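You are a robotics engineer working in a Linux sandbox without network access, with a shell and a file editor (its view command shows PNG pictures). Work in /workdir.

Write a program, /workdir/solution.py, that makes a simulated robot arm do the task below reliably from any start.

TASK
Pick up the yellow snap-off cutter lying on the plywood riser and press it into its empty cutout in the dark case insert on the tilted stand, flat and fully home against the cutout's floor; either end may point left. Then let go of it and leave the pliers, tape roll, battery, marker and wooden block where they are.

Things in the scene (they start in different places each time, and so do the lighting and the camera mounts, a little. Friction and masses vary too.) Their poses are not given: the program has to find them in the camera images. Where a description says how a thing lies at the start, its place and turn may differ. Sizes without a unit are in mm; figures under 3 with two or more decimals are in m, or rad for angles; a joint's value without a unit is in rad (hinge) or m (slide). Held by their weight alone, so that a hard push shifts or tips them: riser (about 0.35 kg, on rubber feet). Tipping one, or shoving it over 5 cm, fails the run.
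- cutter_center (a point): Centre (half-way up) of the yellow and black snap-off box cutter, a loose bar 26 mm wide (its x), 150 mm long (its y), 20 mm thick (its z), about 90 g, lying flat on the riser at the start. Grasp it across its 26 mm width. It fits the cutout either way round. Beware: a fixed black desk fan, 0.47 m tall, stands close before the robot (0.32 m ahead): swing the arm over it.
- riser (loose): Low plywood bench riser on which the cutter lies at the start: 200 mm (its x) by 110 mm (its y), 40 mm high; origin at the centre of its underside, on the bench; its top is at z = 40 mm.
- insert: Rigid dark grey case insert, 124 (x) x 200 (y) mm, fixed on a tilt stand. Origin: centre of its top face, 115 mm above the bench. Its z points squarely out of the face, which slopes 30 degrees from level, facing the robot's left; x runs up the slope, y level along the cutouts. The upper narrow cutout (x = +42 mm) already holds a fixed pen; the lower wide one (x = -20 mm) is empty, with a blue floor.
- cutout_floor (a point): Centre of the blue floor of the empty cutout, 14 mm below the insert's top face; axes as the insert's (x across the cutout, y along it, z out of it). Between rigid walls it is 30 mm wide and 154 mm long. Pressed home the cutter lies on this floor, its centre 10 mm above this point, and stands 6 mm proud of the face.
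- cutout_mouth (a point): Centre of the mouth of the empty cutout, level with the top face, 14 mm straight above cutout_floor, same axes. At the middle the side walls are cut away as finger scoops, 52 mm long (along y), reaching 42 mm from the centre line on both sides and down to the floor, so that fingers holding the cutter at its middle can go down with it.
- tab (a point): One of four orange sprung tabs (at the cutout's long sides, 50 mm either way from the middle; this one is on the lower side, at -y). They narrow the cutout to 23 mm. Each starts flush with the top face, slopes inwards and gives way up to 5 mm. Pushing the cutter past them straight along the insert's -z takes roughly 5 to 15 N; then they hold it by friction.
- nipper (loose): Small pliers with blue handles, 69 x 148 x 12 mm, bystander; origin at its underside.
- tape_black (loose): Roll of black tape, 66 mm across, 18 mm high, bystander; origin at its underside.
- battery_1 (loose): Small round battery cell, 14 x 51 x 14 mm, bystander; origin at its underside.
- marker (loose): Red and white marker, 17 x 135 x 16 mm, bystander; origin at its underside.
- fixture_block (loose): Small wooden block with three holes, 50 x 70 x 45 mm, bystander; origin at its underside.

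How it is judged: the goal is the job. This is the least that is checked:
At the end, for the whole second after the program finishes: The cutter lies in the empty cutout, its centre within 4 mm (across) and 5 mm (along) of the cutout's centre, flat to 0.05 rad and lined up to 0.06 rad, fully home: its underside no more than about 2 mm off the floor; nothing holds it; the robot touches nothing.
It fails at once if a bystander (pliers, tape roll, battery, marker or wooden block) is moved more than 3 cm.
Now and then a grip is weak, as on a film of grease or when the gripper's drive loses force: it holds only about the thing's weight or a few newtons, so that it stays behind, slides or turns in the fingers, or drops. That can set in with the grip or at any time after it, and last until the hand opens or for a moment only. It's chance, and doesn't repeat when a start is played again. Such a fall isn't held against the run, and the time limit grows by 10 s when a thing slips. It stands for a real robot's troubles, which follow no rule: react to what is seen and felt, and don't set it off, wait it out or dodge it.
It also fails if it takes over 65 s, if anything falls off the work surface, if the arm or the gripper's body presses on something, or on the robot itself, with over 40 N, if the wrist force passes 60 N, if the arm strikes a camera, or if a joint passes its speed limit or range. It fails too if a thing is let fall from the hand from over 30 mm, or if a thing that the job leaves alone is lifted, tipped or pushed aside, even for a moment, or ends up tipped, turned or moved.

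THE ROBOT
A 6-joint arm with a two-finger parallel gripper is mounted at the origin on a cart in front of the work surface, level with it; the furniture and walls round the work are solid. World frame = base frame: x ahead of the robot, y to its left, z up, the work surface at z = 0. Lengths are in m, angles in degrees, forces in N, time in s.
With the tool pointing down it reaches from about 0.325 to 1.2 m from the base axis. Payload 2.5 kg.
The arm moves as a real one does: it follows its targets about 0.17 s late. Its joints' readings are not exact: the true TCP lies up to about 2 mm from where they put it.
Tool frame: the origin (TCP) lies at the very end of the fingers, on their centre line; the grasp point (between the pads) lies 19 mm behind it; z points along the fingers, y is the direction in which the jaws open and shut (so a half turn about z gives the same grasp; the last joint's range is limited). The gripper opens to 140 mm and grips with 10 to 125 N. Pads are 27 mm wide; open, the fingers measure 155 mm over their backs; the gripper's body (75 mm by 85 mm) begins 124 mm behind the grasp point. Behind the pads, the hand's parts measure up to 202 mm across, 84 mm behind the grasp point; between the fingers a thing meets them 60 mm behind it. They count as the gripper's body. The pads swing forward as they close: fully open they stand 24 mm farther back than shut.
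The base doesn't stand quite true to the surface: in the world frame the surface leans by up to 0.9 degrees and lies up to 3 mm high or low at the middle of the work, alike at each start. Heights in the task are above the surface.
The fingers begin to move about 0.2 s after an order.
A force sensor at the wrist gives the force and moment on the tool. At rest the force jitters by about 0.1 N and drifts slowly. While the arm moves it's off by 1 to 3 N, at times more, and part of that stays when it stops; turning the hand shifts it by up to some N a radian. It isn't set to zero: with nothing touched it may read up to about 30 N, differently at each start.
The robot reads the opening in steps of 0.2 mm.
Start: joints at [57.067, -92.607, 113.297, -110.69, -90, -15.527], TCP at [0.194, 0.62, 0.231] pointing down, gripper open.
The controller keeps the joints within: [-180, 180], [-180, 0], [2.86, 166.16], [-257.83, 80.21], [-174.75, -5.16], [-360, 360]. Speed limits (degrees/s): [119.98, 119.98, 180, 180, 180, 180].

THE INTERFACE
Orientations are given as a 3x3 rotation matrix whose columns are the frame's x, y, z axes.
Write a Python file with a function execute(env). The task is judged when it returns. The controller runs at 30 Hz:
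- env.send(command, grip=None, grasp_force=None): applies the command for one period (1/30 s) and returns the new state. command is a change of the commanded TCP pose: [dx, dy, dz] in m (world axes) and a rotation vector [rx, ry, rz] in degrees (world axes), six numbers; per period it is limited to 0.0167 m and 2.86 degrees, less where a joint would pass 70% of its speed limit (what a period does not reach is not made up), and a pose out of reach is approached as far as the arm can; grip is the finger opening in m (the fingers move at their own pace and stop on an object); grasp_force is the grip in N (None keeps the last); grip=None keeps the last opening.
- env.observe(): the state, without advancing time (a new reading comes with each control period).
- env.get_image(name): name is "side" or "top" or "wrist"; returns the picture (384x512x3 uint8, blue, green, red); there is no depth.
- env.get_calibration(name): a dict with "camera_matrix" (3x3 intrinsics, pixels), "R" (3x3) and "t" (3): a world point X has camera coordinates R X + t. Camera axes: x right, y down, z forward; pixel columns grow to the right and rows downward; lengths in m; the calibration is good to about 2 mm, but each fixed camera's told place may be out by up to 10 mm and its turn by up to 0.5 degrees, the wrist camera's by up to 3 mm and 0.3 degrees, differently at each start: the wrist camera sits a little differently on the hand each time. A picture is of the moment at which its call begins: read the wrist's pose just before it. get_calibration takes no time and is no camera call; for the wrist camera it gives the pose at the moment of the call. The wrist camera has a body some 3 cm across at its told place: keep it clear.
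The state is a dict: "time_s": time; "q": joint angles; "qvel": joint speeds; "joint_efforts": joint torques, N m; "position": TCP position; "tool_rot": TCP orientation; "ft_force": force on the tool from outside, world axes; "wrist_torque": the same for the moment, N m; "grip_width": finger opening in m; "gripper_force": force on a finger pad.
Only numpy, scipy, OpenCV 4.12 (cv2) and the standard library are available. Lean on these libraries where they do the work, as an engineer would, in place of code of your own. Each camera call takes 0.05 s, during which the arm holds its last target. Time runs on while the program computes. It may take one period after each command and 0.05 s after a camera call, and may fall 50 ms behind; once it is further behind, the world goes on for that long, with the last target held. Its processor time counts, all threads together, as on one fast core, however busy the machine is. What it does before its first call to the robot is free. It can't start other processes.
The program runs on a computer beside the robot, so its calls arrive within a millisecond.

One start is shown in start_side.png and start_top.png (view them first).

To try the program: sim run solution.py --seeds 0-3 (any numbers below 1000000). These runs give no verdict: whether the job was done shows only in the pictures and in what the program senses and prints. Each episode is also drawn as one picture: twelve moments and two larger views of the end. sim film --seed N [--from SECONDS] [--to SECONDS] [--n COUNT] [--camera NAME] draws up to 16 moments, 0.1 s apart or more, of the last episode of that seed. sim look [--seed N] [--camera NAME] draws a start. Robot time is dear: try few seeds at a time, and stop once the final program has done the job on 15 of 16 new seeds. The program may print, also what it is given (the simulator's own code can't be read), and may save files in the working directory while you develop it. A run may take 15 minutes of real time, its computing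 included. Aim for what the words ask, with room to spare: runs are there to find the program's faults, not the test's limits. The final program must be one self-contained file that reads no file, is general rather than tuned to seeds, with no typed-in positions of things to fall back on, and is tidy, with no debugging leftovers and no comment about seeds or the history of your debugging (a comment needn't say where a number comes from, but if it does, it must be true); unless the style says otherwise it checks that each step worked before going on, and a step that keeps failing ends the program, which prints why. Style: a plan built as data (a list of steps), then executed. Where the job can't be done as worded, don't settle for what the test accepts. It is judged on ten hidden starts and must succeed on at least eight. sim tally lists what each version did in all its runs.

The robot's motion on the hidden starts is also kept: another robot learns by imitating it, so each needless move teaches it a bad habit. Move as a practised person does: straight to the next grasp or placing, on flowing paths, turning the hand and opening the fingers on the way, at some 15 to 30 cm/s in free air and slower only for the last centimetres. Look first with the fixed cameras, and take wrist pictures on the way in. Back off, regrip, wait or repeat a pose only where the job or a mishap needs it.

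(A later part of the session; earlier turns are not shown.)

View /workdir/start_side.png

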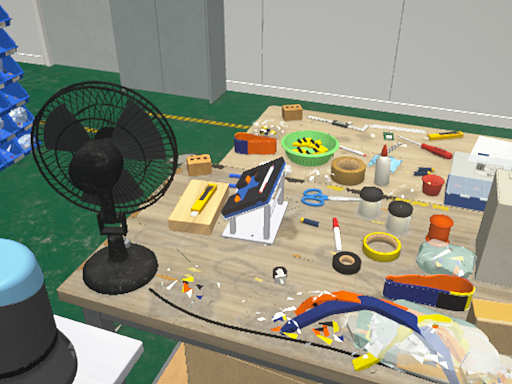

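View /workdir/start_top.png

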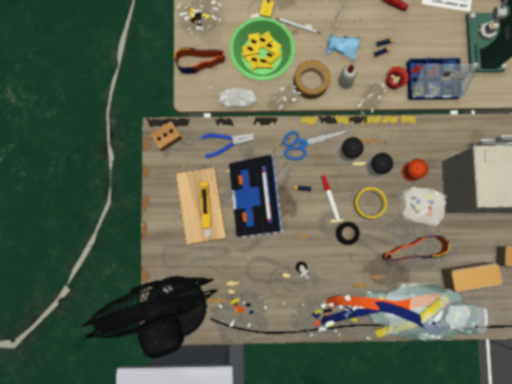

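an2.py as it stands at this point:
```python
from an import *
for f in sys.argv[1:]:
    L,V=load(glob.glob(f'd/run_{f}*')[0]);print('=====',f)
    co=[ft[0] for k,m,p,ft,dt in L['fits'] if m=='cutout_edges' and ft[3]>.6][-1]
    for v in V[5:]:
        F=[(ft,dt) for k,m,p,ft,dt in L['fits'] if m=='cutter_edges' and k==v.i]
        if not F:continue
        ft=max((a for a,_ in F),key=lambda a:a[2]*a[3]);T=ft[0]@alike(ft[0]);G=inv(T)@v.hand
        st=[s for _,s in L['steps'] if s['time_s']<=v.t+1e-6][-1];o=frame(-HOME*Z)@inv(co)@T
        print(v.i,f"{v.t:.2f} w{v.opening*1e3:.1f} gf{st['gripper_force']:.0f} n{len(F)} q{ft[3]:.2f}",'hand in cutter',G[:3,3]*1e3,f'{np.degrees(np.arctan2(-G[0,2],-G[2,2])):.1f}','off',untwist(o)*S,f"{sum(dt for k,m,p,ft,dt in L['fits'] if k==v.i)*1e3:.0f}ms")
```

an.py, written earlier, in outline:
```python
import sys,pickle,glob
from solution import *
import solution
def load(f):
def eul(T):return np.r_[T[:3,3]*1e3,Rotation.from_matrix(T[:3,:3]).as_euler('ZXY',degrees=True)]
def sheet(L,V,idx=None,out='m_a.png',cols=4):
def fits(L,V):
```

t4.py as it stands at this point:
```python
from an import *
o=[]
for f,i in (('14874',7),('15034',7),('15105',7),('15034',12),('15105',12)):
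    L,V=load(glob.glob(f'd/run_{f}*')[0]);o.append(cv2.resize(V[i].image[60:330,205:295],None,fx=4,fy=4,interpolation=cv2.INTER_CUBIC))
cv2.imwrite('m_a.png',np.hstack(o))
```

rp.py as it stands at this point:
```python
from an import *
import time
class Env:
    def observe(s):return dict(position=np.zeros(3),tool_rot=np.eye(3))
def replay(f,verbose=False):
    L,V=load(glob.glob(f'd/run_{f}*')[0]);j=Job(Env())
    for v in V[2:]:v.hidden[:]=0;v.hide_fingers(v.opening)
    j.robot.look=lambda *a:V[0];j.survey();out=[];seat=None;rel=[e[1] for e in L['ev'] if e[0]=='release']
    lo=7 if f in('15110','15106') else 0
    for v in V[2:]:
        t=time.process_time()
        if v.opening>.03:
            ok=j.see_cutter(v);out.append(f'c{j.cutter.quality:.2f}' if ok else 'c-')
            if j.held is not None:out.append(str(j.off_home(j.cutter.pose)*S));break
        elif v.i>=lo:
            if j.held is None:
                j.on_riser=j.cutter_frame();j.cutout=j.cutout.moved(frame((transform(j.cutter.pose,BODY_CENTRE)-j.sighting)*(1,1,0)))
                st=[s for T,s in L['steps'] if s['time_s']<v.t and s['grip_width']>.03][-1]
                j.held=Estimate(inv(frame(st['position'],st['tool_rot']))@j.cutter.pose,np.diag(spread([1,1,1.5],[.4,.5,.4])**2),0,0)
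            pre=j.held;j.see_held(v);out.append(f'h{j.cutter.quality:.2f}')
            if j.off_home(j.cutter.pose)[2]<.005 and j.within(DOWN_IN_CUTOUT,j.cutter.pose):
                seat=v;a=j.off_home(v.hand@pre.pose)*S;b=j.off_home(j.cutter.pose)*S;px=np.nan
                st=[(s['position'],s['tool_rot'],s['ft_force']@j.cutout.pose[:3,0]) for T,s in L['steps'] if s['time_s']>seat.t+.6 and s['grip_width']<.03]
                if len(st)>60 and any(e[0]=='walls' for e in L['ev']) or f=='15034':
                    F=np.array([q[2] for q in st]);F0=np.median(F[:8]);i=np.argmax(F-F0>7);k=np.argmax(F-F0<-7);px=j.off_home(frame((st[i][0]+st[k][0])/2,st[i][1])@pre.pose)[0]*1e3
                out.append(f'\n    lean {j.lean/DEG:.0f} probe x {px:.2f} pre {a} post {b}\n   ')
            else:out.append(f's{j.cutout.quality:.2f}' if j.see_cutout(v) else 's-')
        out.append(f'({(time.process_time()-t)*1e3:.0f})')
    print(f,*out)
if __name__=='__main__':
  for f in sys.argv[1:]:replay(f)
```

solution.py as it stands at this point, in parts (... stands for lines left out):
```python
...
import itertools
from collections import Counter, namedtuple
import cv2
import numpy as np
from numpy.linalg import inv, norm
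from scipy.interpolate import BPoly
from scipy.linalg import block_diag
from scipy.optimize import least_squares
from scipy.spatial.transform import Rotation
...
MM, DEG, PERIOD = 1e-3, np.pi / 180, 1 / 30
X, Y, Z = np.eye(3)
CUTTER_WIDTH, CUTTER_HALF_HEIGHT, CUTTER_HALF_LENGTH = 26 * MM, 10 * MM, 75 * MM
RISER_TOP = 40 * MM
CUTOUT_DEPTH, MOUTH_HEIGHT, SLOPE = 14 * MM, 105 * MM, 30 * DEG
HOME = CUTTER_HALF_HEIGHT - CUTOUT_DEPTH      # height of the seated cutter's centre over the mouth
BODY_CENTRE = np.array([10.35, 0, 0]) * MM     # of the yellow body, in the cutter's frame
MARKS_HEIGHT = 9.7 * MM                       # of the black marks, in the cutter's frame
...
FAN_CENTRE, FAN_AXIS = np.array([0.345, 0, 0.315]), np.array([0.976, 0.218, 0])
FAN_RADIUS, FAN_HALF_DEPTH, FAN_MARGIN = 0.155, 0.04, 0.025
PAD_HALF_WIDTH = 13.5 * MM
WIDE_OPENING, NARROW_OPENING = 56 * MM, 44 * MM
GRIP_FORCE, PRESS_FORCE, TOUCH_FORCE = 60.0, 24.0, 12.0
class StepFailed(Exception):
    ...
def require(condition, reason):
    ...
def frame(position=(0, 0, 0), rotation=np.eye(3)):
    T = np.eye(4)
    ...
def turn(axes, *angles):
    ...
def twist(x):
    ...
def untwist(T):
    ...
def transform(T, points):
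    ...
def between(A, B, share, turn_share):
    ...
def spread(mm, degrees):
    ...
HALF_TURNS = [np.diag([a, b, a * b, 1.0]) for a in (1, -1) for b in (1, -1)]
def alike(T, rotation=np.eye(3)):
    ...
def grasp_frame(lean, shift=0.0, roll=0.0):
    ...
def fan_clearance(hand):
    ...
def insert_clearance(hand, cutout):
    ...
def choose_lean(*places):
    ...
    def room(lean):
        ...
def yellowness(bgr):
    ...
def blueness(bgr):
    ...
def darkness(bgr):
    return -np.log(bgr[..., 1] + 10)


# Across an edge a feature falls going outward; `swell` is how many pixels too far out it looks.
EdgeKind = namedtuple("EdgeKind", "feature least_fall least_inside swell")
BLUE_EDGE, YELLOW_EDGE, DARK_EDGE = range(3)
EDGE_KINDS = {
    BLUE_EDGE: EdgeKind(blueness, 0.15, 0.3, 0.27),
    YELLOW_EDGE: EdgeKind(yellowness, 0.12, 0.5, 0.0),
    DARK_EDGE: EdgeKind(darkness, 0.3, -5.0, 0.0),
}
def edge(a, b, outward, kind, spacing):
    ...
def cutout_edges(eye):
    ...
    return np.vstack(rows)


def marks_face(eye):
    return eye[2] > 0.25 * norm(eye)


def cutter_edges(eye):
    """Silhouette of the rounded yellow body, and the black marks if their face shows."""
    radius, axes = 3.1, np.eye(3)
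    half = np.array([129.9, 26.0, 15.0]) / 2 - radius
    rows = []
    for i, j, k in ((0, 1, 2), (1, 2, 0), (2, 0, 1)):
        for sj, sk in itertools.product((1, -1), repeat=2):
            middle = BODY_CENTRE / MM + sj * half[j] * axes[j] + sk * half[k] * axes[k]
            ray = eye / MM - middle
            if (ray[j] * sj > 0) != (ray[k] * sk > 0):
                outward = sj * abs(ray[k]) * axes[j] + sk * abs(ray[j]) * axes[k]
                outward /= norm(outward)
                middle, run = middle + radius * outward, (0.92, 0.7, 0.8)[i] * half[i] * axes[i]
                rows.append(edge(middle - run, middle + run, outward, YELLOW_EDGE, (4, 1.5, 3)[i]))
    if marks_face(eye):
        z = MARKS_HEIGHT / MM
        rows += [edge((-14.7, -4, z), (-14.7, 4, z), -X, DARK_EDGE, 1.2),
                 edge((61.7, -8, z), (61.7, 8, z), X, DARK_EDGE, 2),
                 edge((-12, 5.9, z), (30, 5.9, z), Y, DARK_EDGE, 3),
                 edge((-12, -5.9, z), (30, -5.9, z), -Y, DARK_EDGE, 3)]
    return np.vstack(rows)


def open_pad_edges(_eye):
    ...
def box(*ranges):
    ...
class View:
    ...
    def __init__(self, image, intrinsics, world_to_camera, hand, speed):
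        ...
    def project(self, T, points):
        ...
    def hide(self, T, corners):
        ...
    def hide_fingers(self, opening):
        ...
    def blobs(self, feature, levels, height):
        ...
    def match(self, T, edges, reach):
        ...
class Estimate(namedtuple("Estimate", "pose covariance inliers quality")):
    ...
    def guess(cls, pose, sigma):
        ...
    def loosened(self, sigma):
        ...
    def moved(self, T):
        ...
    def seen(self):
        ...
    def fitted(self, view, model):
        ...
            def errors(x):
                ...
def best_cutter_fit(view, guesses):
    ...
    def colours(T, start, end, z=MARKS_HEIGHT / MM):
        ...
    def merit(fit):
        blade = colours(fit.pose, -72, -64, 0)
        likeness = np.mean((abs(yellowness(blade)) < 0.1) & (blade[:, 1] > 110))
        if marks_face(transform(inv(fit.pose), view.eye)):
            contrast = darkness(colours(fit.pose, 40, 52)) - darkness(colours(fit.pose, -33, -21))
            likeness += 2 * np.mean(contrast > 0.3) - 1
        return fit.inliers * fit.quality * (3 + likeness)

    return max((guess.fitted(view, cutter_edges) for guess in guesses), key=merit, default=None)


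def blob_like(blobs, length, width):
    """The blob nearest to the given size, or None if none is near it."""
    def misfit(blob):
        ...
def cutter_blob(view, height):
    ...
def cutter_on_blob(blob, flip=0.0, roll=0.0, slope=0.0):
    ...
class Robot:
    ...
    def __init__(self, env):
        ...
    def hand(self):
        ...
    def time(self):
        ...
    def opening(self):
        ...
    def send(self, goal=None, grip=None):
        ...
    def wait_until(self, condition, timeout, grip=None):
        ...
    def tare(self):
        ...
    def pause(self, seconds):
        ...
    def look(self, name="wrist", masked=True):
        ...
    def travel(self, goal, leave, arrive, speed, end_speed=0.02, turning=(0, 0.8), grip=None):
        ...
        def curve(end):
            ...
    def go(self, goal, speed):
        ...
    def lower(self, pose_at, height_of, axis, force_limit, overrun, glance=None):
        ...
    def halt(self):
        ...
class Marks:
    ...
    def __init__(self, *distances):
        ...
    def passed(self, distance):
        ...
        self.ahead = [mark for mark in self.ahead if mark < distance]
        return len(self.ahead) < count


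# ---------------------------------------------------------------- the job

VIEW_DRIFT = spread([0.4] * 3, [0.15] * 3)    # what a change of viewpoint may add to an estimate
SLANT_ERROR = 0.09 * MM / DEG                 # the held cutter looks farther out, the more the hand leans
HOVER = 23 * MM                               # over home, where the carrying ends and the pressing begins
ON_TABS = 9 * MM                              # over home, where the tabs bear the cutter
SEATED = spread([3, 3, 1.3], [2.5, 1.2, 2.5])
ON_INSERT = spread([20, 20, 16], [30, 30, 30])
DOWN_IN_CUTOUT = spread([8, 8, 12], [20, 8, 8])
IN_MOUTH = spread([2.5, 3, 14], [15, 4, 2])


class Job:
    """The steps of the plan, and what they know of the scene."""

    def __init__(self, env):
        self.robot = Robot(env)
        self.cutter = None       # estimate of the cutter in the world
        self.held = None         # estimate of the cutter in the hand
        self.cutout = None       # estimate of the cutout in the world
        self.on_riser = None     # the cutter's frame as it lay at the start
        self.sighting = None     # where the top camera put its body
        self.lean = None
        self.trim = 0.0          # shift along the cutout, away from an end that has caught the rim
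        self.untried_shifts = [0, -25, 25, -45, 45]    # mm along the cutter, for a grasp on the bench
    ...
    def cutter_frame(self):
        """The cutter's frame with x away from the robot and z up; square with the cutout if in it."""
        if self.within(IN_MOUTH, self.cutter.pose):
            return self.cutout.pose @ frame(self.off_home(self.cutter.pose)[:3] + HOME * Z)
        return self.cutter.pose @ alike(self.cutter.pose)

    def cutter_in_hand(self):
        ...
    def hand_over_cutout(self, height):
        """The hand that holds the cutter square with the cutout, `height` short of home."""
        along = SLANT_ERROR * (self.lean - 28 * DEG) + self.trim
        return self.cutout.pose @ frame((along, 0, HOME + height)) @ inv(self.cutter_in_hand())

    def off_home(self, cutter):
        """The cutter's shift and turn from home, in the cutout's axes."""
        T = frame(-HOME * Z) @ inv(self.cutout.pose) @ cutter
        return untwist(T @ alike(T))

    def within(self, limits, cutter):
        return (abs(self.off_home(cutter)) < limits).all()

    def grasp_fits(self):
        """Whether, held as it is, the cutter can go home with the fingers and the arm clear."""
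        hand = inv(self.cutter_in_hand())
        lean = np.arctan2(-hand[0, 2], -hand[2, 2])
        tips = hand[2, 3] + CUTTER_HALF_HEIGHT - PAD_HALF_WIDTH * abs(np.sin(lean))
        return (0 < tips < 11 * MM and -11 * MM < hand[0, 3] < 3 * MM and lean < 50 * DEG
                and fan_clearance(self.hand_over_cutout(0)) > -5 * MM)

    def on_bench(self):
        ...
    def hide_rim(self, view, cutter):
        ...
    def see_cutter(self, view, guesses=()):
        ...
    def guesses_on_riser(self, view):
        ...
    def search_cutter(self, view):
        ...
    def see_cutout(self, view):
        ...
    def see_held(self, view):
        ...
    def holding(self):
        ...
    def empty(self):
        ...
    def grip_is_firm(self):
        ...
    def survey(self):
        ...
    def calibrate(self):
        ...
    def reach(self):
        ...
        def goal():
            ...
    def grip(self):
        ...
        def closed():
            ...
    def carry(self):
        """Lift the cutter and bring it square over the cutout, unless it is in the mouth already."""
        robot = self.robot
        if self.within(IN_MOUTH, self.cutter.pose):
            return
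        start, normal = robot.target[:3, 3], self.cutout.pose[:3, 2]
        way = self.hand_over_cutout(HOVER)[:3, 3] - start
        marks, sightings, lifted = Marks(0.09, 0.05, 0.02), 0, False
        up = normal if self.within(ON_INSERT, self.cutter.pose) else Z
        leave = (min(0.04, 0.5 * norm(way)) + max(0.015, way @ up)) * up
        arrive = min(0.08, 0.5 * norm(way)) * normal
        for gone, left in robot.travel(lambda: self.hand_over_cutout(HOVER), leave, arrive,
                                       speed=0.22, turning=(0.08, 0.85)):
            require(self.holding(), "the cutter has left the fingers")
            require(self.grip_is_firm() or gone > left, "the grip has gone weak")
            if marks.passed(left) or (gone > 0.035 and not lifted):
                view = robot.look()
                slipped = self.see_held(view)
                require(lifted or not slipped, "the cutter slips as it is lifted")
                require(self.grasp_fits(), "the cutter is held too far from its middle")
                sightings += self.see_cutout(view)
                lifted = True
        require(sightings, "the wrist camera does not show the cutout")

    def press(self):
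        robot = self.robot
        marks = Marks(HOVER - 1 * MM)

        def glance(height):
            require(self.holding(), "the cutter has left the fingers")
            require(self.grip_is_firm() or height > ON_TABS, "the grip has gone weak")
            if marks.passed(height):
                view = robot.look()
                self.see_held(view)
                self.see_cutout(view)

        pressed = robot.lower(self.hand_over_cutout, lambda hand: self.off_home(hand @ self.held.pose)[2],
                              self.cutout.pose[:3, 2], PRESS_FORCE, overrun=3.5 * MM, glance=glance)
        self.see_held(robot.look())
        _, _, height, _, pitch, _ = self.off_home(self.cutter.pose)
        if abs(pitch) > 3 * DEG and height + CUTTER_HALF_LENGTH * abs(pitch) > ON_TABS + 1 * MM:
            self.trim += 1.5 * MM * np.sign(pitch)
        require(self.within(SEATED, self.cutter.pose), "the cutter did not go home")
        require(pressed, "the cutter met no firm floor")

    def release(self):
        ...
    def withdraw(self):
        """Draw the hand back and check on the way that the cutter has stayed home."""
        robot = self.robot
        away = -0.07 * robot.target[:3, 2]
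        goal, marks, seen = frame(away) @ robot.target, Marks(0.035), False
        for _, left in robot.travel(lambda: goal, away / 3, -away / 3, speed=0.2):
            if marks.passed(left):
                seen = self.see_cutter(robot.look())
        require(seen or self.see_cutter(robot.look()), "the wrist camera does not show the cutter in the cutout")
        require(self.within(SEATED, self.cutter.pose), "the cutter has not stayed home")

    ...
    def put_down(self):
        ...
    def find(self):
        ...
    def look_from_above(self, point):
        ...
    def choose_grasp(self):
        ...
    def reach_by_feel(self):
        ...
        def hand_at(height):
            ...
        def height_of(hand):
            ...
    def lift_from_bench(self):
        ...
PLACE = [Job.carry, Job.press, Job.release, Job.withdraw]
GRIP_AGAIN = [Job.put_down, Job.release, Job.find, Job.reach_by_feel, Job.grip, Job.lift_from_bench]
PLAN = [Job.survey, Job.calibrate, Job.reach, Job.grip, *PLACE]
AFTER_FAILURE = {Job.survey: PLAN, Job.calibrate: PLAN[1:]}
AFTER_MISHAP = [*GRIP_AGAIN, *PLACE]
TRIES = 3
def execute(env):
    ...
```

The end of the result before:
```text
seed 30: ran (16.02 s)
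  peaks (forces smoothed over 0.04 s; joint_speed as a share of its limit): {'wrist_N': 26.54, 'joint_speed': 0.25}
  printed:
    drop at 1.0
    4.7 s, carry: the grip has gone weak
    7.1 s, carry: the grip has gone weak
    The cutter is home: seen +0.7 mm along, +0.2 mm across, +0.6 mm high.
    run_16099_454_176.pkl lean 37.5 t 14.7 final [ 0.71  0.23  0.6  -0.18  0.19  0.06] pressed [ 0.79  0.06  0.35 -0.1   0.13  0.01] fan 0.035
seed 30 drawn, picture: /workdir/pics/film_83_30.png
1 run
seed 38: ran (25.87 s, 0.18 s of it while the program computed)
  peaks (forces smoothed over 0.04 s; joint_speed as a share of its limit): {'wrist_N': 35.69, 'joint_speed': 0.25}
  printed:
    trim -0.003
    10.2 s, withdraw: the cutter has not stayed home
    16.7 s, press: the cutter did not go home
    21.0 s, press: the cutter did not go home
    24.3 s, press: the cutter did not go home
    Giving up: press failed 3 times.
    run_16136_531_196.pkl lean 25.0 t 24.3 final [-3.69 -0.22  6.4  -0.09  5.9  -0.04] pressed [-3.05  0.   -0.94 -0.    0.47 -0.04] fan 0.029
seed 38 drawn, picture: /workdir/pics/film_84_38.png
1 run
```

```bash
cd /workdir; python3 an2.py 16136 | cut -c1-150; python3 an.py 16136 7.3 9.3 3 | tail -21 ;python3 - <<'E'
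from an import *
L,V=load(glob.glob('d/run_16136*')[0])
L['fits']=[max([x for x in L['fits'] if x[0]==i],key=lambda a:a[3][2]*a[3][3]) for i in {x[0] for x in L['fits']}]
sheet(L,V,range(11,23))
E
```

View /workdir/m_a.png

```text
===== 16136
5 3.75 w56.1 gf0 n3 q0.82 hand in cutter [ 1.92  0.91 14.03] 25.5 off [ 46.46 191.25  51.36  29.41  -4.28  15.79] 36ms
6 4.77 w22.7 gf59 n1 q0.82 hand in cutter [-4.98  0.2  -0.69] 25.1 off [ 45.89 184.06  63.21  29.41  -4.2   15.69] 19ms
7 5.45 w22.7 gf59 n1 q0.82 hand in cutter [-4.72  0.22 -0.55] 24.9 off [ 20.72  73.68 103.59   9.65  -1.12   5.4 ] 44ms
8 5.67 w22.7 gf59 n1 q0.85 hand in cutter [-4.41  0.13 -0.08] 24.8 off [ 8.93 37.08 87.88  2.68 -0.14  1.68] 20ms
9 5.92 w22.7 gf59 n1 q0.85 hand in cutter [-3.86  0.14  0.46] 24.6 off [-0.62  9.31 58.7   0.13  0.31  0.04] 16ms
10 6.57 w22.7 gf59 n1 q0.83 hand in cutter [-3.36  0.15  1.01] 24.4 off [-3.67  0.41 21.83 -0.07  0.42  0.02] 20ms
11 8.95 w22.7 gf62 n1 q1.00 hand in cutter [-3.42 -0.01  0.77] 23.9 off [-2.93  0.08 -1.03  0.07  0.59 -0.07] 4ms
12 9.70 w44.0 gf0 n1 q1.00 hand in cutter [ 3.83 -0.32 17.02] 23.9 off [-2.97  0.48 -0.99 -0.03  0.71 -0.01] 8ms
13 10.42 w44.0 gf0 n1 q0.96 hand in cutter [23.84 -1.22 62.64] 23.7 off [-3.1   0.49 -1.45 -0.51  0.87  0.07] 12ms
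14 10.47 w44.0 gf0 n1 q0.99 hand in cutter [23.9  -1.26 62.77] 23.6 off [-3.28  0.46 -1.68 -0.57  0.91  0.06] 8ms
15 10.78 w44.0 gf0 n1 q0.99 hand in cutter [21.82 -3.4  65.99] 23.8 off [-3.38  0.54 -1.73 -0.55  0.8   0.06] 8ms
16 11.23 w44.0 gf0 n1 q1.00 hand in cutter [-3.5  -0.11 34.08] 24.9 off [-3.33  0.36 -1.62 -0.48  0.85  0.02] 7ms
17 13.52 w22.9 gf59 n1 q1.00 hand in cutter [-4.82  0.05 -0.74] 24.9 off [-3.32  0.18 -1.39 -0.34  0.92 -0.07] 16ms
18 13.77 w22.9 gf59 n1 q0.99 hand in cutter [-5.36  0.1  -1.17] 25.1 off [-3.15  0.4   5.2  -0.25  0.67 -0.07] 8ms
19 14.45 w22.9 gf59 n1 q0.78 hand in cutter [-5.47  0.16 -1.33] 25.3 off [-3.39  0.01 22.16 -0.02 -0.12 -0.01] 15ms
20 16.73 w22.9 gf61 n1 q1.00 hand in cutter [-5.29 -0.   -1.44] 24.7 off [-3.08  0.03 -0.84  0.11  0.61 -0.07] 8ms
21 17.25 w44.0 gf0 n1 q0.99 hand in cutter [-5.07 -0.31 -1.55] 24.6 off [-3.35  0.35 -0.92  0.11  0.76 -0.03] 16ms
22 17.30 w44.0 gf0 n1 q0.98 hand in cutter [-5.02 -0.28 -1.49] 24.6 off [-3.37  0.35 -0.95  0.12  0.77 -0.03] 7ms
23 17.82 w22.9 gf59 n1 q0.98 hand in cutter [-4.9   0.1  -0.71] 24.9 off [-3.36  0.18 -1.04  0.12  0.86 -0.11] 16ms
24 18.07 w22.7 gf59 n1 q0.99 hand in cutter [-5.42  0.13 -1.11] 25.2 off [-2.94  0.3   5.74  0.12  0.48 -0.1 ] 16ms
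25 18.75 w22.7 gf59 n1 q0.81 hand in cutter [-5.33  0.17 -1.06] 25.3 off [-3.51  0.08 21.99  0.   -0.03  0.01] 12ms
26 21.03 w22.9 gf61 n1 q1.00 hand in cutter [-5.2   0.03 -1.23] 24.8 off [-3.01  0.04 -0.78  0.    0.58 -0.07] 7ms
27 21.55 w44.0 gf0 n1 q0.99 hand in cutter [-4.96 -0.26 -1.23] 24.8 off [-3.3   0.35 -0.95 -0.24  0.58 -0.03] 12ms
28 21.60 w44.0 gf0 n1 q0.98 hand in cutter [-4.93 -0.26 -1.19] 24.8 off [-3.33  0.35 -0.98 -0.26  0.6  -0.03] 8ms
29 22.08 w22.7 gf59 n1 q1.00 hand in cutter [-4.85  0.09 -0.56] 24.8 off [-3.33  0.18 -1.11 -0.23  0.77 -0.11] 16ms
30 22.33 w22.7 gf59 n1 q0.99 hand in cutter [-5.43  0.1  -1.07] 25.1 off [-2.88  0.31  5.72 -0.18  0.41 -0.1 ] 12ms
31 23.02 w22.7 gf59 n1 q0.84 hand in cutter [-5.39  0.15 -1.14] 25.1 off [-3.55  0.07 22.01  0.03  0.03 -0.04] 12ms
32 24.33 w22.9 gf62 n11 q0.97 hand in cutter [-4.01  0.04 -2.61] 19.1 off [-3.69 -0.22  6.4  -0.09  5.9  -0.04] 147ms
32 24.33 cutter 0 0.00 [ 529.01 -196.42  105.1    -1.6   -28.86  -35.12] d [ 0. -0.  0. -0. -0.  0.] sd [3.02 0.33 3.03 0.44 4.   0.31] 8ms
32 24.33 cutter 55 0.51 [ 531.85 -194.21  109.13   -1.58  -28.93   18.58] d [ -0.37   0.06   5.39  -0.07 -16.31  -0.02] sd [0.32 0.1  1.76 0.41 2.35 0.13] 12ms
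7.38 [-6.53  0.18  5.25] [-6.58  0.23  7.65] [0. 0. 0.] [0. 0. 0.] 22.7 59
7.48 [-6.54  0.18  3.75] [-6.55  0.2   6.18] [-0.17 -1.16  0.46] [-0.31  0.14  0.18] 22.7 59
7.58 [-6.54  0.18  2.25] [-6.53  0.19  4.72] [-0.45  0.41  4.36] [ 0.08  0.79 -0.03] 22.7 60
7.68 [-6.55  0.19  0.78] [-6.45  0.14  3.33] [-0.05  0.7   5.67] [ 0.1   0.9  -0.02] 22.7 60
7.78 [-6.55  0.19 -0.35] [-6.44  0.17  1.86] [0.05 0.38 4.23] [ 0.07  0.54 -0.01] 22.7 60
7.88 [-6.55  0.19 -1.14] [-6.47  0.19  0.51] [0.67 0.07 1.56] [0.04 0.18 0.03] 22.7 59
7.98 [-6.55  0.19 -1.68] [-6.54  0.17 -0.5 ] [0.42 0.35 1.74] [0.02 0.22 0.02] 22.7 59
8.08 [-6.56  0.19 -2.1 ] [-6.54  0.18 -1.24] [0.37 0.19 1.45] [0.   0.25 0.02] 22.7 59
8.18 [-6.56  0.19 -2.5 ] [-6.54  0.2  -1.75] [0.02 0.06 1.62] [0.02 0.25 0.03] 22.7 59
8.28 [-6.56  0.19 -2.9 ] [-6.54  0.17 -2.19] [0.04 0.08 1.68] [0.   0.26 0.03] 22.7 59
8.38 [-6.56  0.19 -3.3 ] [-6.55  0.18 -2.61] [-0.13  0.21  1.57] [ 0.    0.24 -0.  ] 22.7 59
8.48 [-6.56  0.19 -3.7 ] [-6.53  0.18 -3.  ] [-0.03  0.15  1.58] [0.   0.24 0.02] 22.7 59
8.58 [-6.56  0.19 -4.1 ] [-6.5   0.18 -3.38] [0.31 0.36 2.85] [0.03 0.46 0.01] 22.7 59
8.68 [-6.56  0.19 -4.5 ] [-6.46  0.16 -3.74] [0.44 0.51 5.3 ] [ 0.11  0.85 -0.05] 22.7 60
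8.78 [-6.56  0.19 -4.9 ] [-6.43  0.16 -4.06] [-0.09  1.22 11.76] [ 0.28  2.12 -0.17] 22.7 60
8.88 [-6.57  0.19 -5.2 ] [-6.38  0.17 -4.16] [-3.38  2.63 23.31] [ 0.58  4.84 -0.34] 22.7 61
9.03 [-6.43  0.13 -4.61] [-6.33  0.12 -4.15] [-4.66  2.95 24.51] [ 0.65  5.44 -0.39] 22.7 61
9.13 [-6.43  0.13 -4.61] [-6.32  0.16 -4.11] [-3.77  2.9  20.74] [ 0.66  4.6  -0.4 ] 22.7 61
9.23 [-6.43  0.13 -4.61] [-6.37  0.13 -4.25] [-0.06  0.18 -0.01] [-0.07  0.09  0.02] 28.6 0
```

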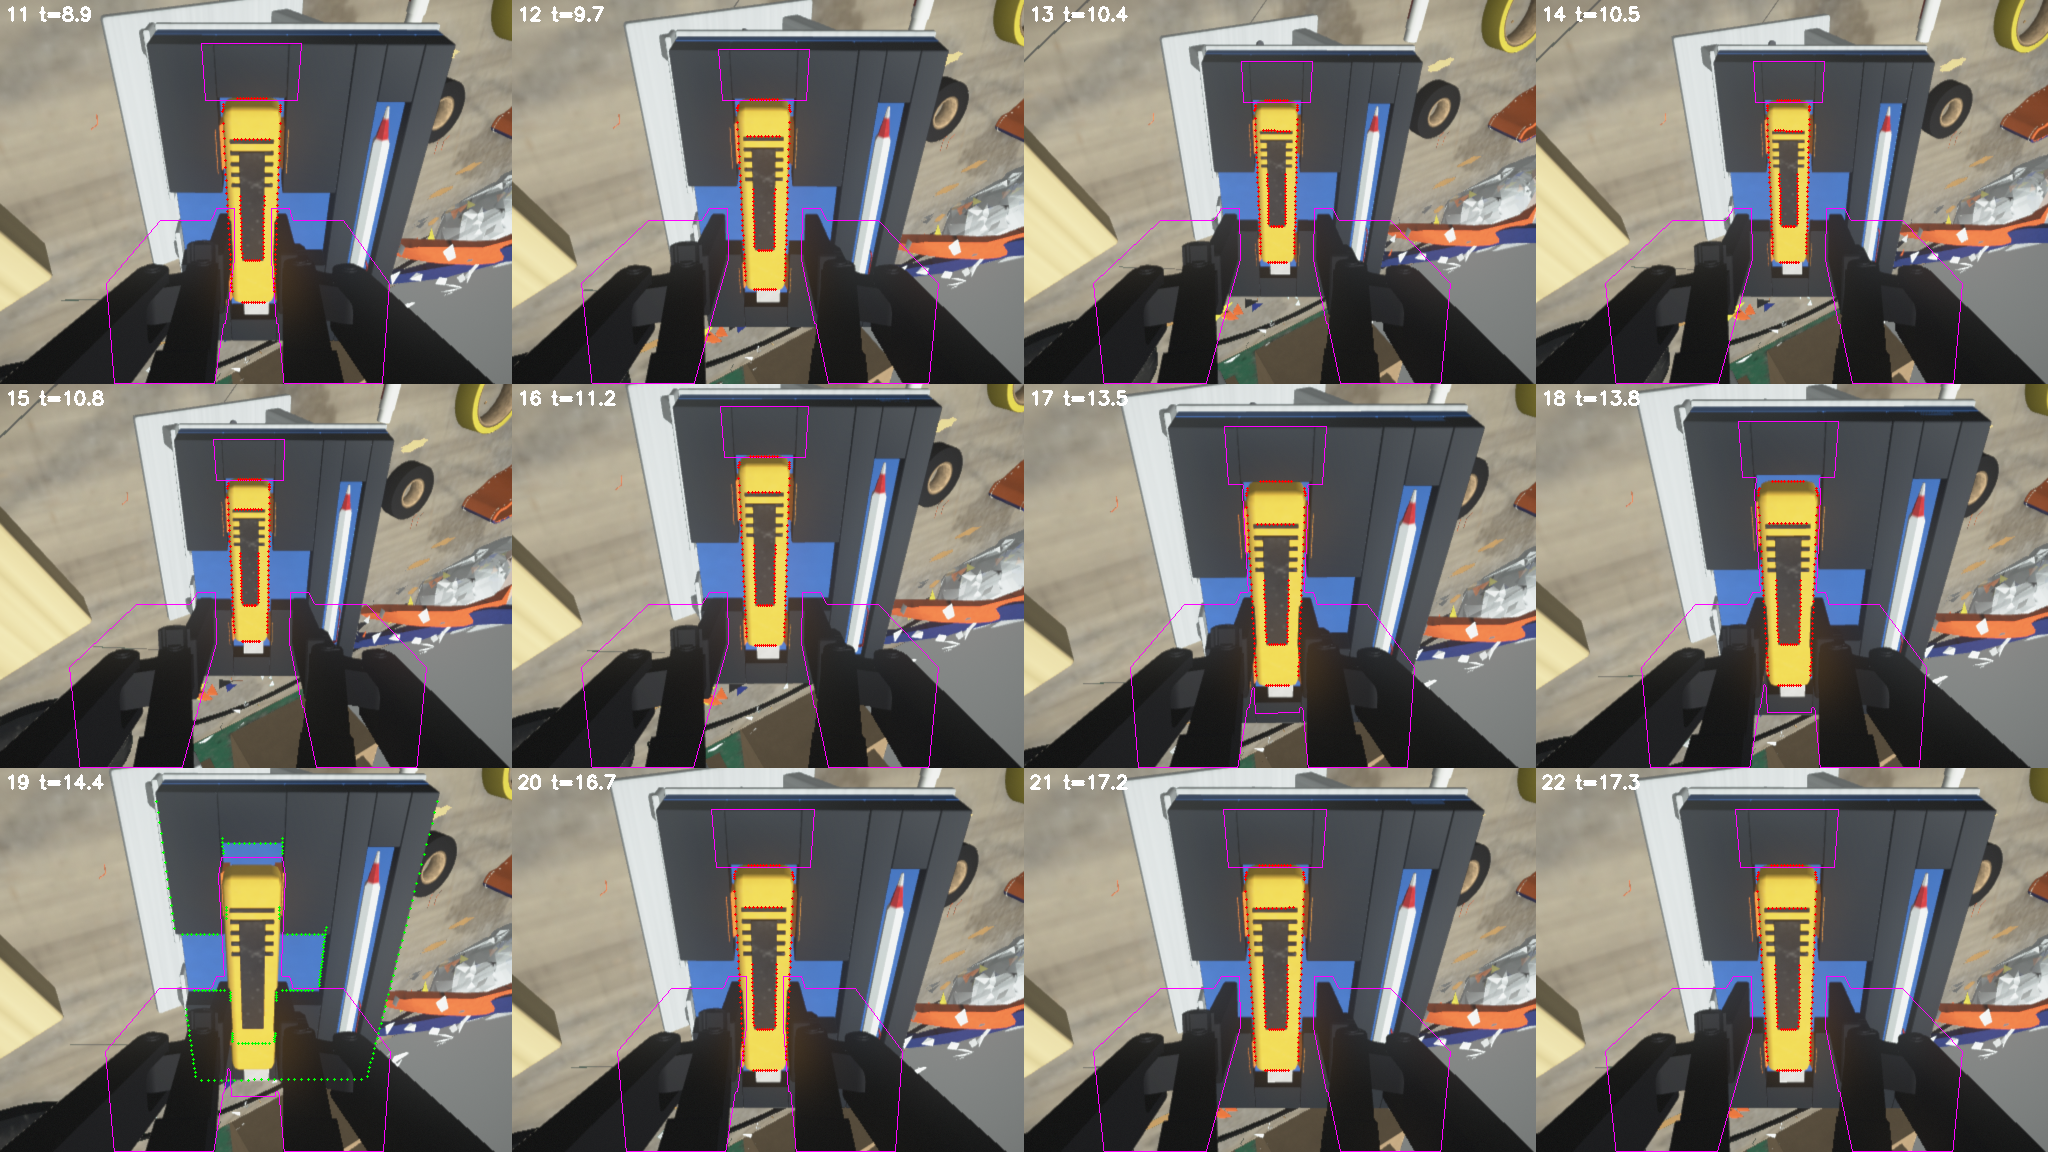

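```bash
cd /workdir; cat > t8.py <<'E'
from an import *
import solution
for f,i in (('16136',19),('16136',25),('15533',7),('15748_565',10),('15748_523',10),('15746',10)):
    L,V=load(glob.glob(f'd/run_{f}*')[0]);v=V[i];v.hidden[:]=0;v.hide_fingers(v.opening)
    ft=max([ft for k,m,p,ft,dt in L['fits'] if m=='cutter_edges' and k==i],key=lambda a:a[2]*a[3])
    for yl,dk in ((EdgeKind(yellowness,.12,.5,0),EdgeKind(darkness,.3,-5,0)),(EdgeKind(yellowness,.1,.42,0),EdgeKind(darkness,.25,-5.2,0))):
        EDGE_KINDS[1]=yl;EDGE_KINDS[2]=dk
        e=Estimate(ft[0],np.diag(spread([1,.1,1],[.05,.5,.05])**2),0,0).fitted(v,cutter_edges)
        E,ok,q,n=v.match(e.pose,cutter_edges(transform(inv(e.pose),v.eye)),2);r=np.full(len(E),np.nan);r[ok]=((q-v.project(e.pose,E[ok,:3]))*n).sum(1)
        out=[]
        for name,m in (('tail',E[:,0]>.07),('rib',abs(E[:,0]-.0617)<1e-5),('strip',abs(E[:,0]+.0147)<1e-5),('nose',E[:,0]<-.052),('side',(E[:,9]==1)&(E[:,3]>.5)),('sw',(E[:,9]==2)&(E[:,3]>.5))):
            out.append(f'{name} {ok[m].sum()}/{m.sum()} {np.nanmedian(r[m]) if ok[m].any() else 0:+.2f}')
        print(f,round(e.quality,2),untwist(inv(ft[0])@e.pose)[[0,2,4]]*S[[0,2,4]],*out,sep=' | ')
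    u=np.rint(v.project(ft[0],np.array([[.075,0,-.006]]))[0]).astype(int);print('   tail px',v.image[u[1]-4:u[1]+6:2,u[0]].tolist())
E
python3 t8.py
```

```text
16136 | 0.79 | [ 0.03  0.05 -0.03] | tail 7/19 +0.04 | rib 10/10 +0.11 | strip 8/8 +0.03 | nose 11/11 +0.01 | side 29/29 -0.05 | sw 32/32 +0.13
16136 | 0.87 | [ 0.67  0.7  -0.23] | tail 19/19 +0.11 | rib 10/10 -0.12 | strip 8/8 -0.03 | nose 11/11 +0.01 | side 29/29 -0.17 | sw 32/32 +0.08
   tail px [[198, 125, 83], [193, 124, 84], [82, 104, 114], [52, 102, 122], [51, 101, 121]]
16136 | 0.81 | [-0.03 -0.04  0.02] | tail 5/19 +0.00 | rib 10/10 +0.09 | strip 8/8 +0.06 | nose 11/11 -0.09 | side 28/28 -0.06 | sw 32/32 +0.12
16136 | 0.91 | [ 0.72  0.75 -0.22] | tail 18/19 +0.11 | rib 10/10 -0.14 | strip 8/8 +0.01 | nose 11/11 -0.05 | side 28/28 -0.27 | sw 32/32 +0.07
   tail px [[198, 125, 83], [194, 124, 85], [82, 104, 115], [52, 102, 122], [51, 101, 121]]
15533 | 0.82 | [ 0.12  0.1  -0.05] | tail 2/19 -0.26 | rib 10/10 +0.06 | strip 8/8 +0.10 | nose 11/11 -0.09 | side 26/26 -0.06 | sw 32/32 +0.07
15533 | 0.99 | [ 0.42  0.37 -0.11] | tail 19/19 +0.02 | rib 10/10 -0.06 | strip 8/8 +0.10 | nose 11/11 -0.09 | side 26/26 -0.10 | sw 32/32 +0.05
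   tail px [[147, 173, 185], [148, 173, 186], [104, 142, 159], [71, 130, 155], [70, 130, 154]]
15748_565 | 0.96 | [ 0.02  0.03 -0.01] | tail 19/19 -0.00 | rib 10/10 -0.08 | strip 8/8 -0.04 | nose 11/11 -0.03 | side 29/29 -0.13 | sw 32/32 +0.06
15748_565 | 0.96 | [ 0.02  0.03 -0.01] | tail 19/19 -0.00 | rib 10/10 -0.08 | strip 8/8 -0.04 | nose 11/11 -0.03 | side 29/29 -0.13 | sw 32/32 +0.06
   tail px [[158, 104, 60], [158, 104, 60], [134, 113, 94], [57, 141, 174], [54, 142, 175]]
15748_523 | 0.91 | [ 0.04  0.05 -0.02] | tail 19/19 -0.08 | rib 10/10 +0.02 | strip 8/8 +0.08 | nose 11/11 -0.13 | side 26/28 -0.14 | sw 32/32 +0.08
15748_523 | 0.95 | [ 0.04  0.05 -0.03] | tail 19/19 -0.08 | rib 10/10 +0.02 | strip 8/8 +0.08 | nose 11/11 -0.13 | side 28/28 -0.15 | sw 32/32 +0.07
   tail px [[153, 99, 65], [153, 99, 65], [148, 102, 78], [53, 112, 134], [47, 110, 132]]
15746 | 0.98 | [ 0.02  0.01 -0.02] | tail 19/19 +0.06 | rib 10/10 -0.04 | strip 8/8 -0.08 | nose 11/11 +0.08 | side 29/29 -0.13 | sw 32/32 +0.07
15746 | 0.98 | [ 0.01  0.   -0.01] | tail 19/19 +0.06 | rib 10/10 -0.04 | strip 8/8 -0.08 | nose 11/11 +0.08 | side 29/29 -0.13 | sw 32/32 +0.07
   tail px [[174, 107, 63], [174, 107, 63], [112, 118, 117], [46, 119, 142], [44, 117, 140]]
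```

```bash
cd /workdir; python3 - <<'E'
s=open('solution.py').read()
def rep(a,b,n=1):
    global s
    assert s.count(a)==n,(a,s.count(a))
    s=s.replace(a,b)
rep("EdgeKind(yellowness, 0.12, 0.5, 0.0)","EdgeKind(yellowness, 0.1, 0.4, 0.0)")
rep("TRIES = 3","TRIES = 5")
a=s.index("SLANT_ERROR =");b=s.index("class Job")
s=s[:a]+'''HOVER = 23 * MM                               # over home, where the carrying ends and the pressing begins
ON_TABS = 9 * MM                              # over home, where the tabs bear the cutter

# Where along the cutout a centred cutter appears to be, against the hand's lean.
SLANT_ERROR = np.array([25, 30, 35, 40]) * DEG, np.array([-0.4, 0.2, 0.85, 1.25]) * MM

# Limits on the cutter's shift and turn from home.
ON_INSERT = spread([20, 20, 16], [30, 30, 30])
DOWN_IN_CUTOUT = spread([8, 8, 12], [20, 8, 8])
BETWEEN_WALLS = spread([4, 3, 12], [15, 3.5, 2])
SEATED = spread([4, 3, 2.5], [2.5, 1.5, 2.5])
SEATED_HEIGHT = 1.2 * MM


'''+s[b:]
rep("SLANT_ERROR * (self.lean - 28 * DEG)","np.interp(self.lean, *SLANT_ERROR)")
rep("self.within(IN_MOUTH, self.cutter.pose)","self.in_mouth()",2)
rep("self.within(SEATED, self.cutter.pose)","self.seated()",2)
rep('''    def grasp_fits(self):''','''    def higher_end(self):
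        """How far the cutter's higher end is from home."""
        _, _, height, _, pitch, _ = self.off_home(self.cutter.pose)
        return height + CUTTER_HALF_LENGTH * abs(pitch)

    def in_mouth(self):
        return self.within(BETWEEN_WALLS, self.cutter.pose) and self.higher_end() < ON_TABS + 2.5 * MM

    def seated(self):
        return self.within(SEATED, self.cutter.pose) and self.off_home(self.cutter.pose)[2] < SEATED_HEIGHT

    def grasp_fits(self):''')
rep('''        _, _, height, _, pitch, _ = self.off_home(self.cutter.pose)
        if abs(pitch) > 3 * DEG and height + CUTTER_HALF_LENGTH * abs(pitch) > ON_TABS + 1 * MM:
''','''        pitch = self.off_home(self.cutter.pose)[4]
        if abs(pitch) > 3.5 * DEG and self.higher_end() > ON_TABS + 1 * MM:
''')
open('solution.py','w').write(s)
E
python3 rp.py 15034 15105 15110 15364 15394 15424 15450 | grep -o "probe x [^ ]* pre [^]]*]"
(cat solution.py hook.py drop.py; echo "DELAYS=[1.0]") > dev.py; sim run dev.py --seeds 30;  (cat solution.py hook.py drop.py; echo "DELAYS=[.75]") > dev.py; sim run dev.py --seeds 35,37
```

```text
seed 30: ran (32.23 s, 0.55 s of it while the program computed)
  peaks (forces smoothed over 0.04 s; joint_speed as a share of its limit): {'wrist_N': 26.51, 'joint_speed': 0.25}
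  printed:
    drop at 1.0
    5.9 s, carry: the cutter is not where it was in the hand
    11.5 s, reach_by_feel: something is in the fingers' way
    17.0 s, lift_from_bench: the cutter is not where it was in the hand
    The cutter is home: seen +0.7 mm along, +0.3 mm across, +0.8 mm high.
    run_16246_454_176.pkl lean 37.5 t 30.9 final [ 0.74  0.25  0.79 -0.17  0.13  0.01] pressed [ 0.78  0.05  0.63 -0.1   0.03 -0.03] fan 0.014
seed 30 drawn, picture: /workdir/pics/film_85_30.png
1 run
seed 35: ran (9.32 s, 0.39 s of it while the program computed)
  peaks (forces smoothed over 0.04 s; joint_speed as a share of its limit): {'wrist_N': 8.62, 'joint_speed': 0.29}
  printed:
    drop at 0.75
    5.8 s, carry: the cutter is not where it was in the hand
    6.8 s, reach_by_feel: there is no room for the hand where the cutter lies
    7.1 s, reach_by_feel: there is no room for the hand where the cutter lies
    7.4 s, reach_by_feel: there is no room for the hand where the cutter lies
    7.7 s, reach_by_feel: there is no room for the hand where the cutter lies
    8.0 s, reach_by_feel: there is no room for the hand where the cutter lies
    Giving up: reach_by_feel failed 5 times.
    run_16264_561_289.pkl lean 25.0 t 8.0 final [ -2.41  99.43 -54.61  33.28   1.28   3.96] pressed [ -2.34  99.41 -54.43  33.05   1.2    3.96] fan 0.073
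seed 37: ran (9.22 s, 0.26 s of it while the program computed)
  peaks (forces smoothed over 0.04 s; joint_speed as a share of its limit): {'wrist_N': 8.62, 'joint_speed': 0.28}
  printed:
    drop at 0.75
    5.8 s, carry: the cutter has left the fingers
    6.7 s, reach_by_feel: there is no room for the hand where the cutter lies
    7.0 s, reach_by_feel: there is no room for the hand where the cutter lies
    7.3 s, reach_by_feel: there is no room for the hand where the cutter lies
    7.6 s, reach_by_feel: there is no room for the hand where the cutter lies
    7.9 s, reach_by_feel: there is no room for the hand where the cutter lies
    Giving up: reach_by_feel failed 5 times.
    run_16265_589_227.pkl lean 25.0 t 7.9 final [ -2.83  95.57 -51.46  29.57   1.1   -2.92] pressed [ -2.79  95.57 -51.38  29.58   1.09  -2.92] fan 0.07
seed 35 drawn, picture: /workdir/pics/film_87_35.png
seed 37 drawn, picture: /workdir/pics/film_87_37.png
2 run
Traceback (most recent call last):
  File "/workdir/rp.py", line 31, in <module>
    for f in sys.argv[1:]:replay(f)
                          ~~~~~~^^^
  File "/workdir/rp.py", line 6, in replay
    L,V=load(glob.glob(f'd/run_{f}*')[0]);j=Job(Env())
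                                            ~~~^^^^^^^
  File "/workdir/solution.py", line 569, in __init__
    self.robot = Robot(env)
                 ~~~~~^^^^^
  File "/workdir/solution.py", line 419, in __init__
    self.free_force = self.state["ft_force"]
                      ~~~~~~~~~~^^^^^^^^^^^^
KeyError: 'ft_force'
```

```bash
cd /workdir; sed -i 's/tool_rot=np.eye(3))/tool_rot=np.eye(3),ft_force=0)/; s/ok=j.see_cutter(v);/ok=j.see_cutter(v,j.guesses_on_riser(v) if j.held is None else ());/' rp.py; python3 rp.py 15034 15105 15110 15364 15394 15424 15450 | grep -o "probe x [^ ]* pre [^]]*]"; python3 an2.py 16246 | cut -c1-150; python3 - <<'E'
from an import *
L,V=load(glob.glob('d/run_16246*')[0])
L['fits']=[max([x for x in L['fits'] if x[0]==i],key=lambda a:a[3][2]*a[3][3]) for i in {x[0] for x in L['fits']}]
sheet(L,V,range(14,22))
E
```

View /workdir/m_a.png

```text
probe x 1.03 pre [-0.86 -0.4   0.34 -0.48  0.94  0.3 ]
probe x -0.55 pre [ 1.06  0.   -0.47 -0.95  0.46  0.17]
probe x -0.57 pre [ 1.04 -0.07 -0.66 -0.53  0.55  0.17]
probe x 0.26 pre [ 0.09 -0.02  0.02  0.02 -0.02  0.01]
probe x 1.53 pre [ 0.05 -0.02  0.46  0.04 -0.01  0.01]
probe x 1.44 pre [ 0.11 -0.02  0.32  0.04 -0.01  0.02]
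probe x 1.12 pre [ 0.12 -0.02  0.32  0.02 -0.03  0.01]
===== 16246
5 3.88 w56.1 gf0 n1 q0.98 hand in cutter [ 5.45 -0.05 14.43] 38.1 off [149.05 164.73  34.55  29.53  -3.64  13.57] 11ms
6 4.93 w22.7 gf59 n1 q0.98 hand in cutter [-5.41  0.01  0.89] 37.5 off [148.71 157.41  47.4   29.5   -3.58  13.51] 24ms
7 5.68 w22.7 gf59 n1 q0.98 hand in cutter [-5.67  0.02  0.7 ] 37.6 off [67.76 55.62 95.81  7.96 -1.3   4.54] 63ms
8 5.90 w29.1 gf0 n11 q0.32 hand in cutter [-8.61 -2.66  8.11] 37.3 off [38.54 31.17 76.11  1.6  -0.31  1.82] 181ms
9 6.61 w44.0 gf0 n18 q0.95 hand in cutter [ 13.03 -49.95 148.32] 35.9 off [ 14.53 136.33 -28.44  29.76   3.77 -12.91] 320ms
10 6.91 w44.0 gf0 n1 q0.95 hand in cutter [ 13.   -49.66 148.33] 35.9 off [ 14.59 136.29 -28.36  29.85   3.74 -12.91] 8ms
11 7.86 w44.0 gf0 n1 q1.00 hand in cutter [ -3.11 -10.05 112.75] 31.1 off [ 15.84 136.99 -28.56  29.71   3.66 -12.93] 8ms
12 8.34 w44.0 gf0 n1 q0.98 hand in cutter [-4.5   0.65 57.57] 30.6 off [ 15.2  136.3  -28.97  29.89   3.5  -12.97] 15ms
13 11.66 w44.0 gf0 n1 q0.94 hand in cutter [-4.65  0.53 46.49] 30.3 off [ 15.13 135.72 -28.34  30.26   3.5  -12.98] 12ms
14 11.71 w44.0 gf0 n1 q0.95 hand in cutter [-4.79  0.51 46.15] 30.4 off [ 15.17 135.67 -28.29  30.21   3.51 -12.98] 8ms
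15 11.79 w44.0 gf0 n1 q0.94 hand in cutter [-4.87  0.49 45.86] 30.4 off [ 15.21 135.65 -28.25  30.2    3.49 -12.99] 8ms
16 12.28 w44.0 gf0 n1 q0.96 hand in cutter [-23.98  -0.02  53.94] 34.9 off [ 14.76 135.77 -28.03  30.19   3.46 -13.03] 8ms
17 17.02 w22.7 gf58 n11 q0.65 hand in cutter [-30.16   0.81   5.19] 35.0 off [ 14.82 123.62  63.28  21.17   4.34 -11.97] 181ms
18 22.57 w44.0 gf0 n1 q0.96 hand in cutter [-30.69  -1.23   6.  ] 35.0 off [149.71 165.51  35.84  29.65  -3.56  13.29] 16ms
19 22.62 w44.0 gf0 n1 q0.96 hand in cutter [-30.73  -1.25   5.99] 35.0 off [149.7  165.51  35.84  29.63  -3.56  13.29] 11ms
20 22.70 w44.0 gf0 n1 q0.96 hand in cutter [-30.7   -1.23   6.01] 35.0 off [149.71 165.51  35.84  29.64  -3.56  13.29] 7ms
21 23.25 w44.0 gf0 n1 q0.98 hand in cutter [-10.43  -0.69  29.76] 37.3 off [150.05 166.01  35.73  29.67  -3.51  13.27] 12ms
22 25.87 w22.7 gf59 n1 q0.98 hand in cutter [-4.95 -0.01  1.73] 37.5 off [149.37 158.82  48.22  29.69  -3.43  13.23] 12ms
23 26.65 w22.7 gf59 n1 q0.98 hand in cutter [-4.97 -0.02  1.66] 37.5 off [62.18 51.36 93.39  7.7  -0.91  3.51] 24ms
24 26.87 w22.7 gf59 n1 q0.99 hand in cutter [-5.   -0.02  1.62] 37.5 off [30.98 24.62 80.06  1.78 -0.22  0.83] 20ms
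25 27.08 w22.7 gf59 n1 q0.99 hand in cutter [-5.18  0.    1.49] 37.4 off [ 8.66  6.6  58.01 -0.1   0.05 -0.12] 24ms
26 27.77 w22.7 gf59 n1 q0.91 hand in cutter [-5.19  0.02  1.52] 37.6 off [-0.13 -0.42 19.98 -0.02 -0.01  0.04] 20ms
27 29.62 w22.7 gf61 n1 q0.95 hand in cutter [-4.83 -0.06  1.44] 37.5 off [ 0.78  0.05  0.63 -0.1   0.03 -0.03] 8ms
28 30.37 w44.0 gf0 n1 q0.96 hand in cutter [ 6.18 -0.22 15.36] 37.4 off [ 0.74  0.25  0.79 -0.17  0.13  0.01] 8ms
```

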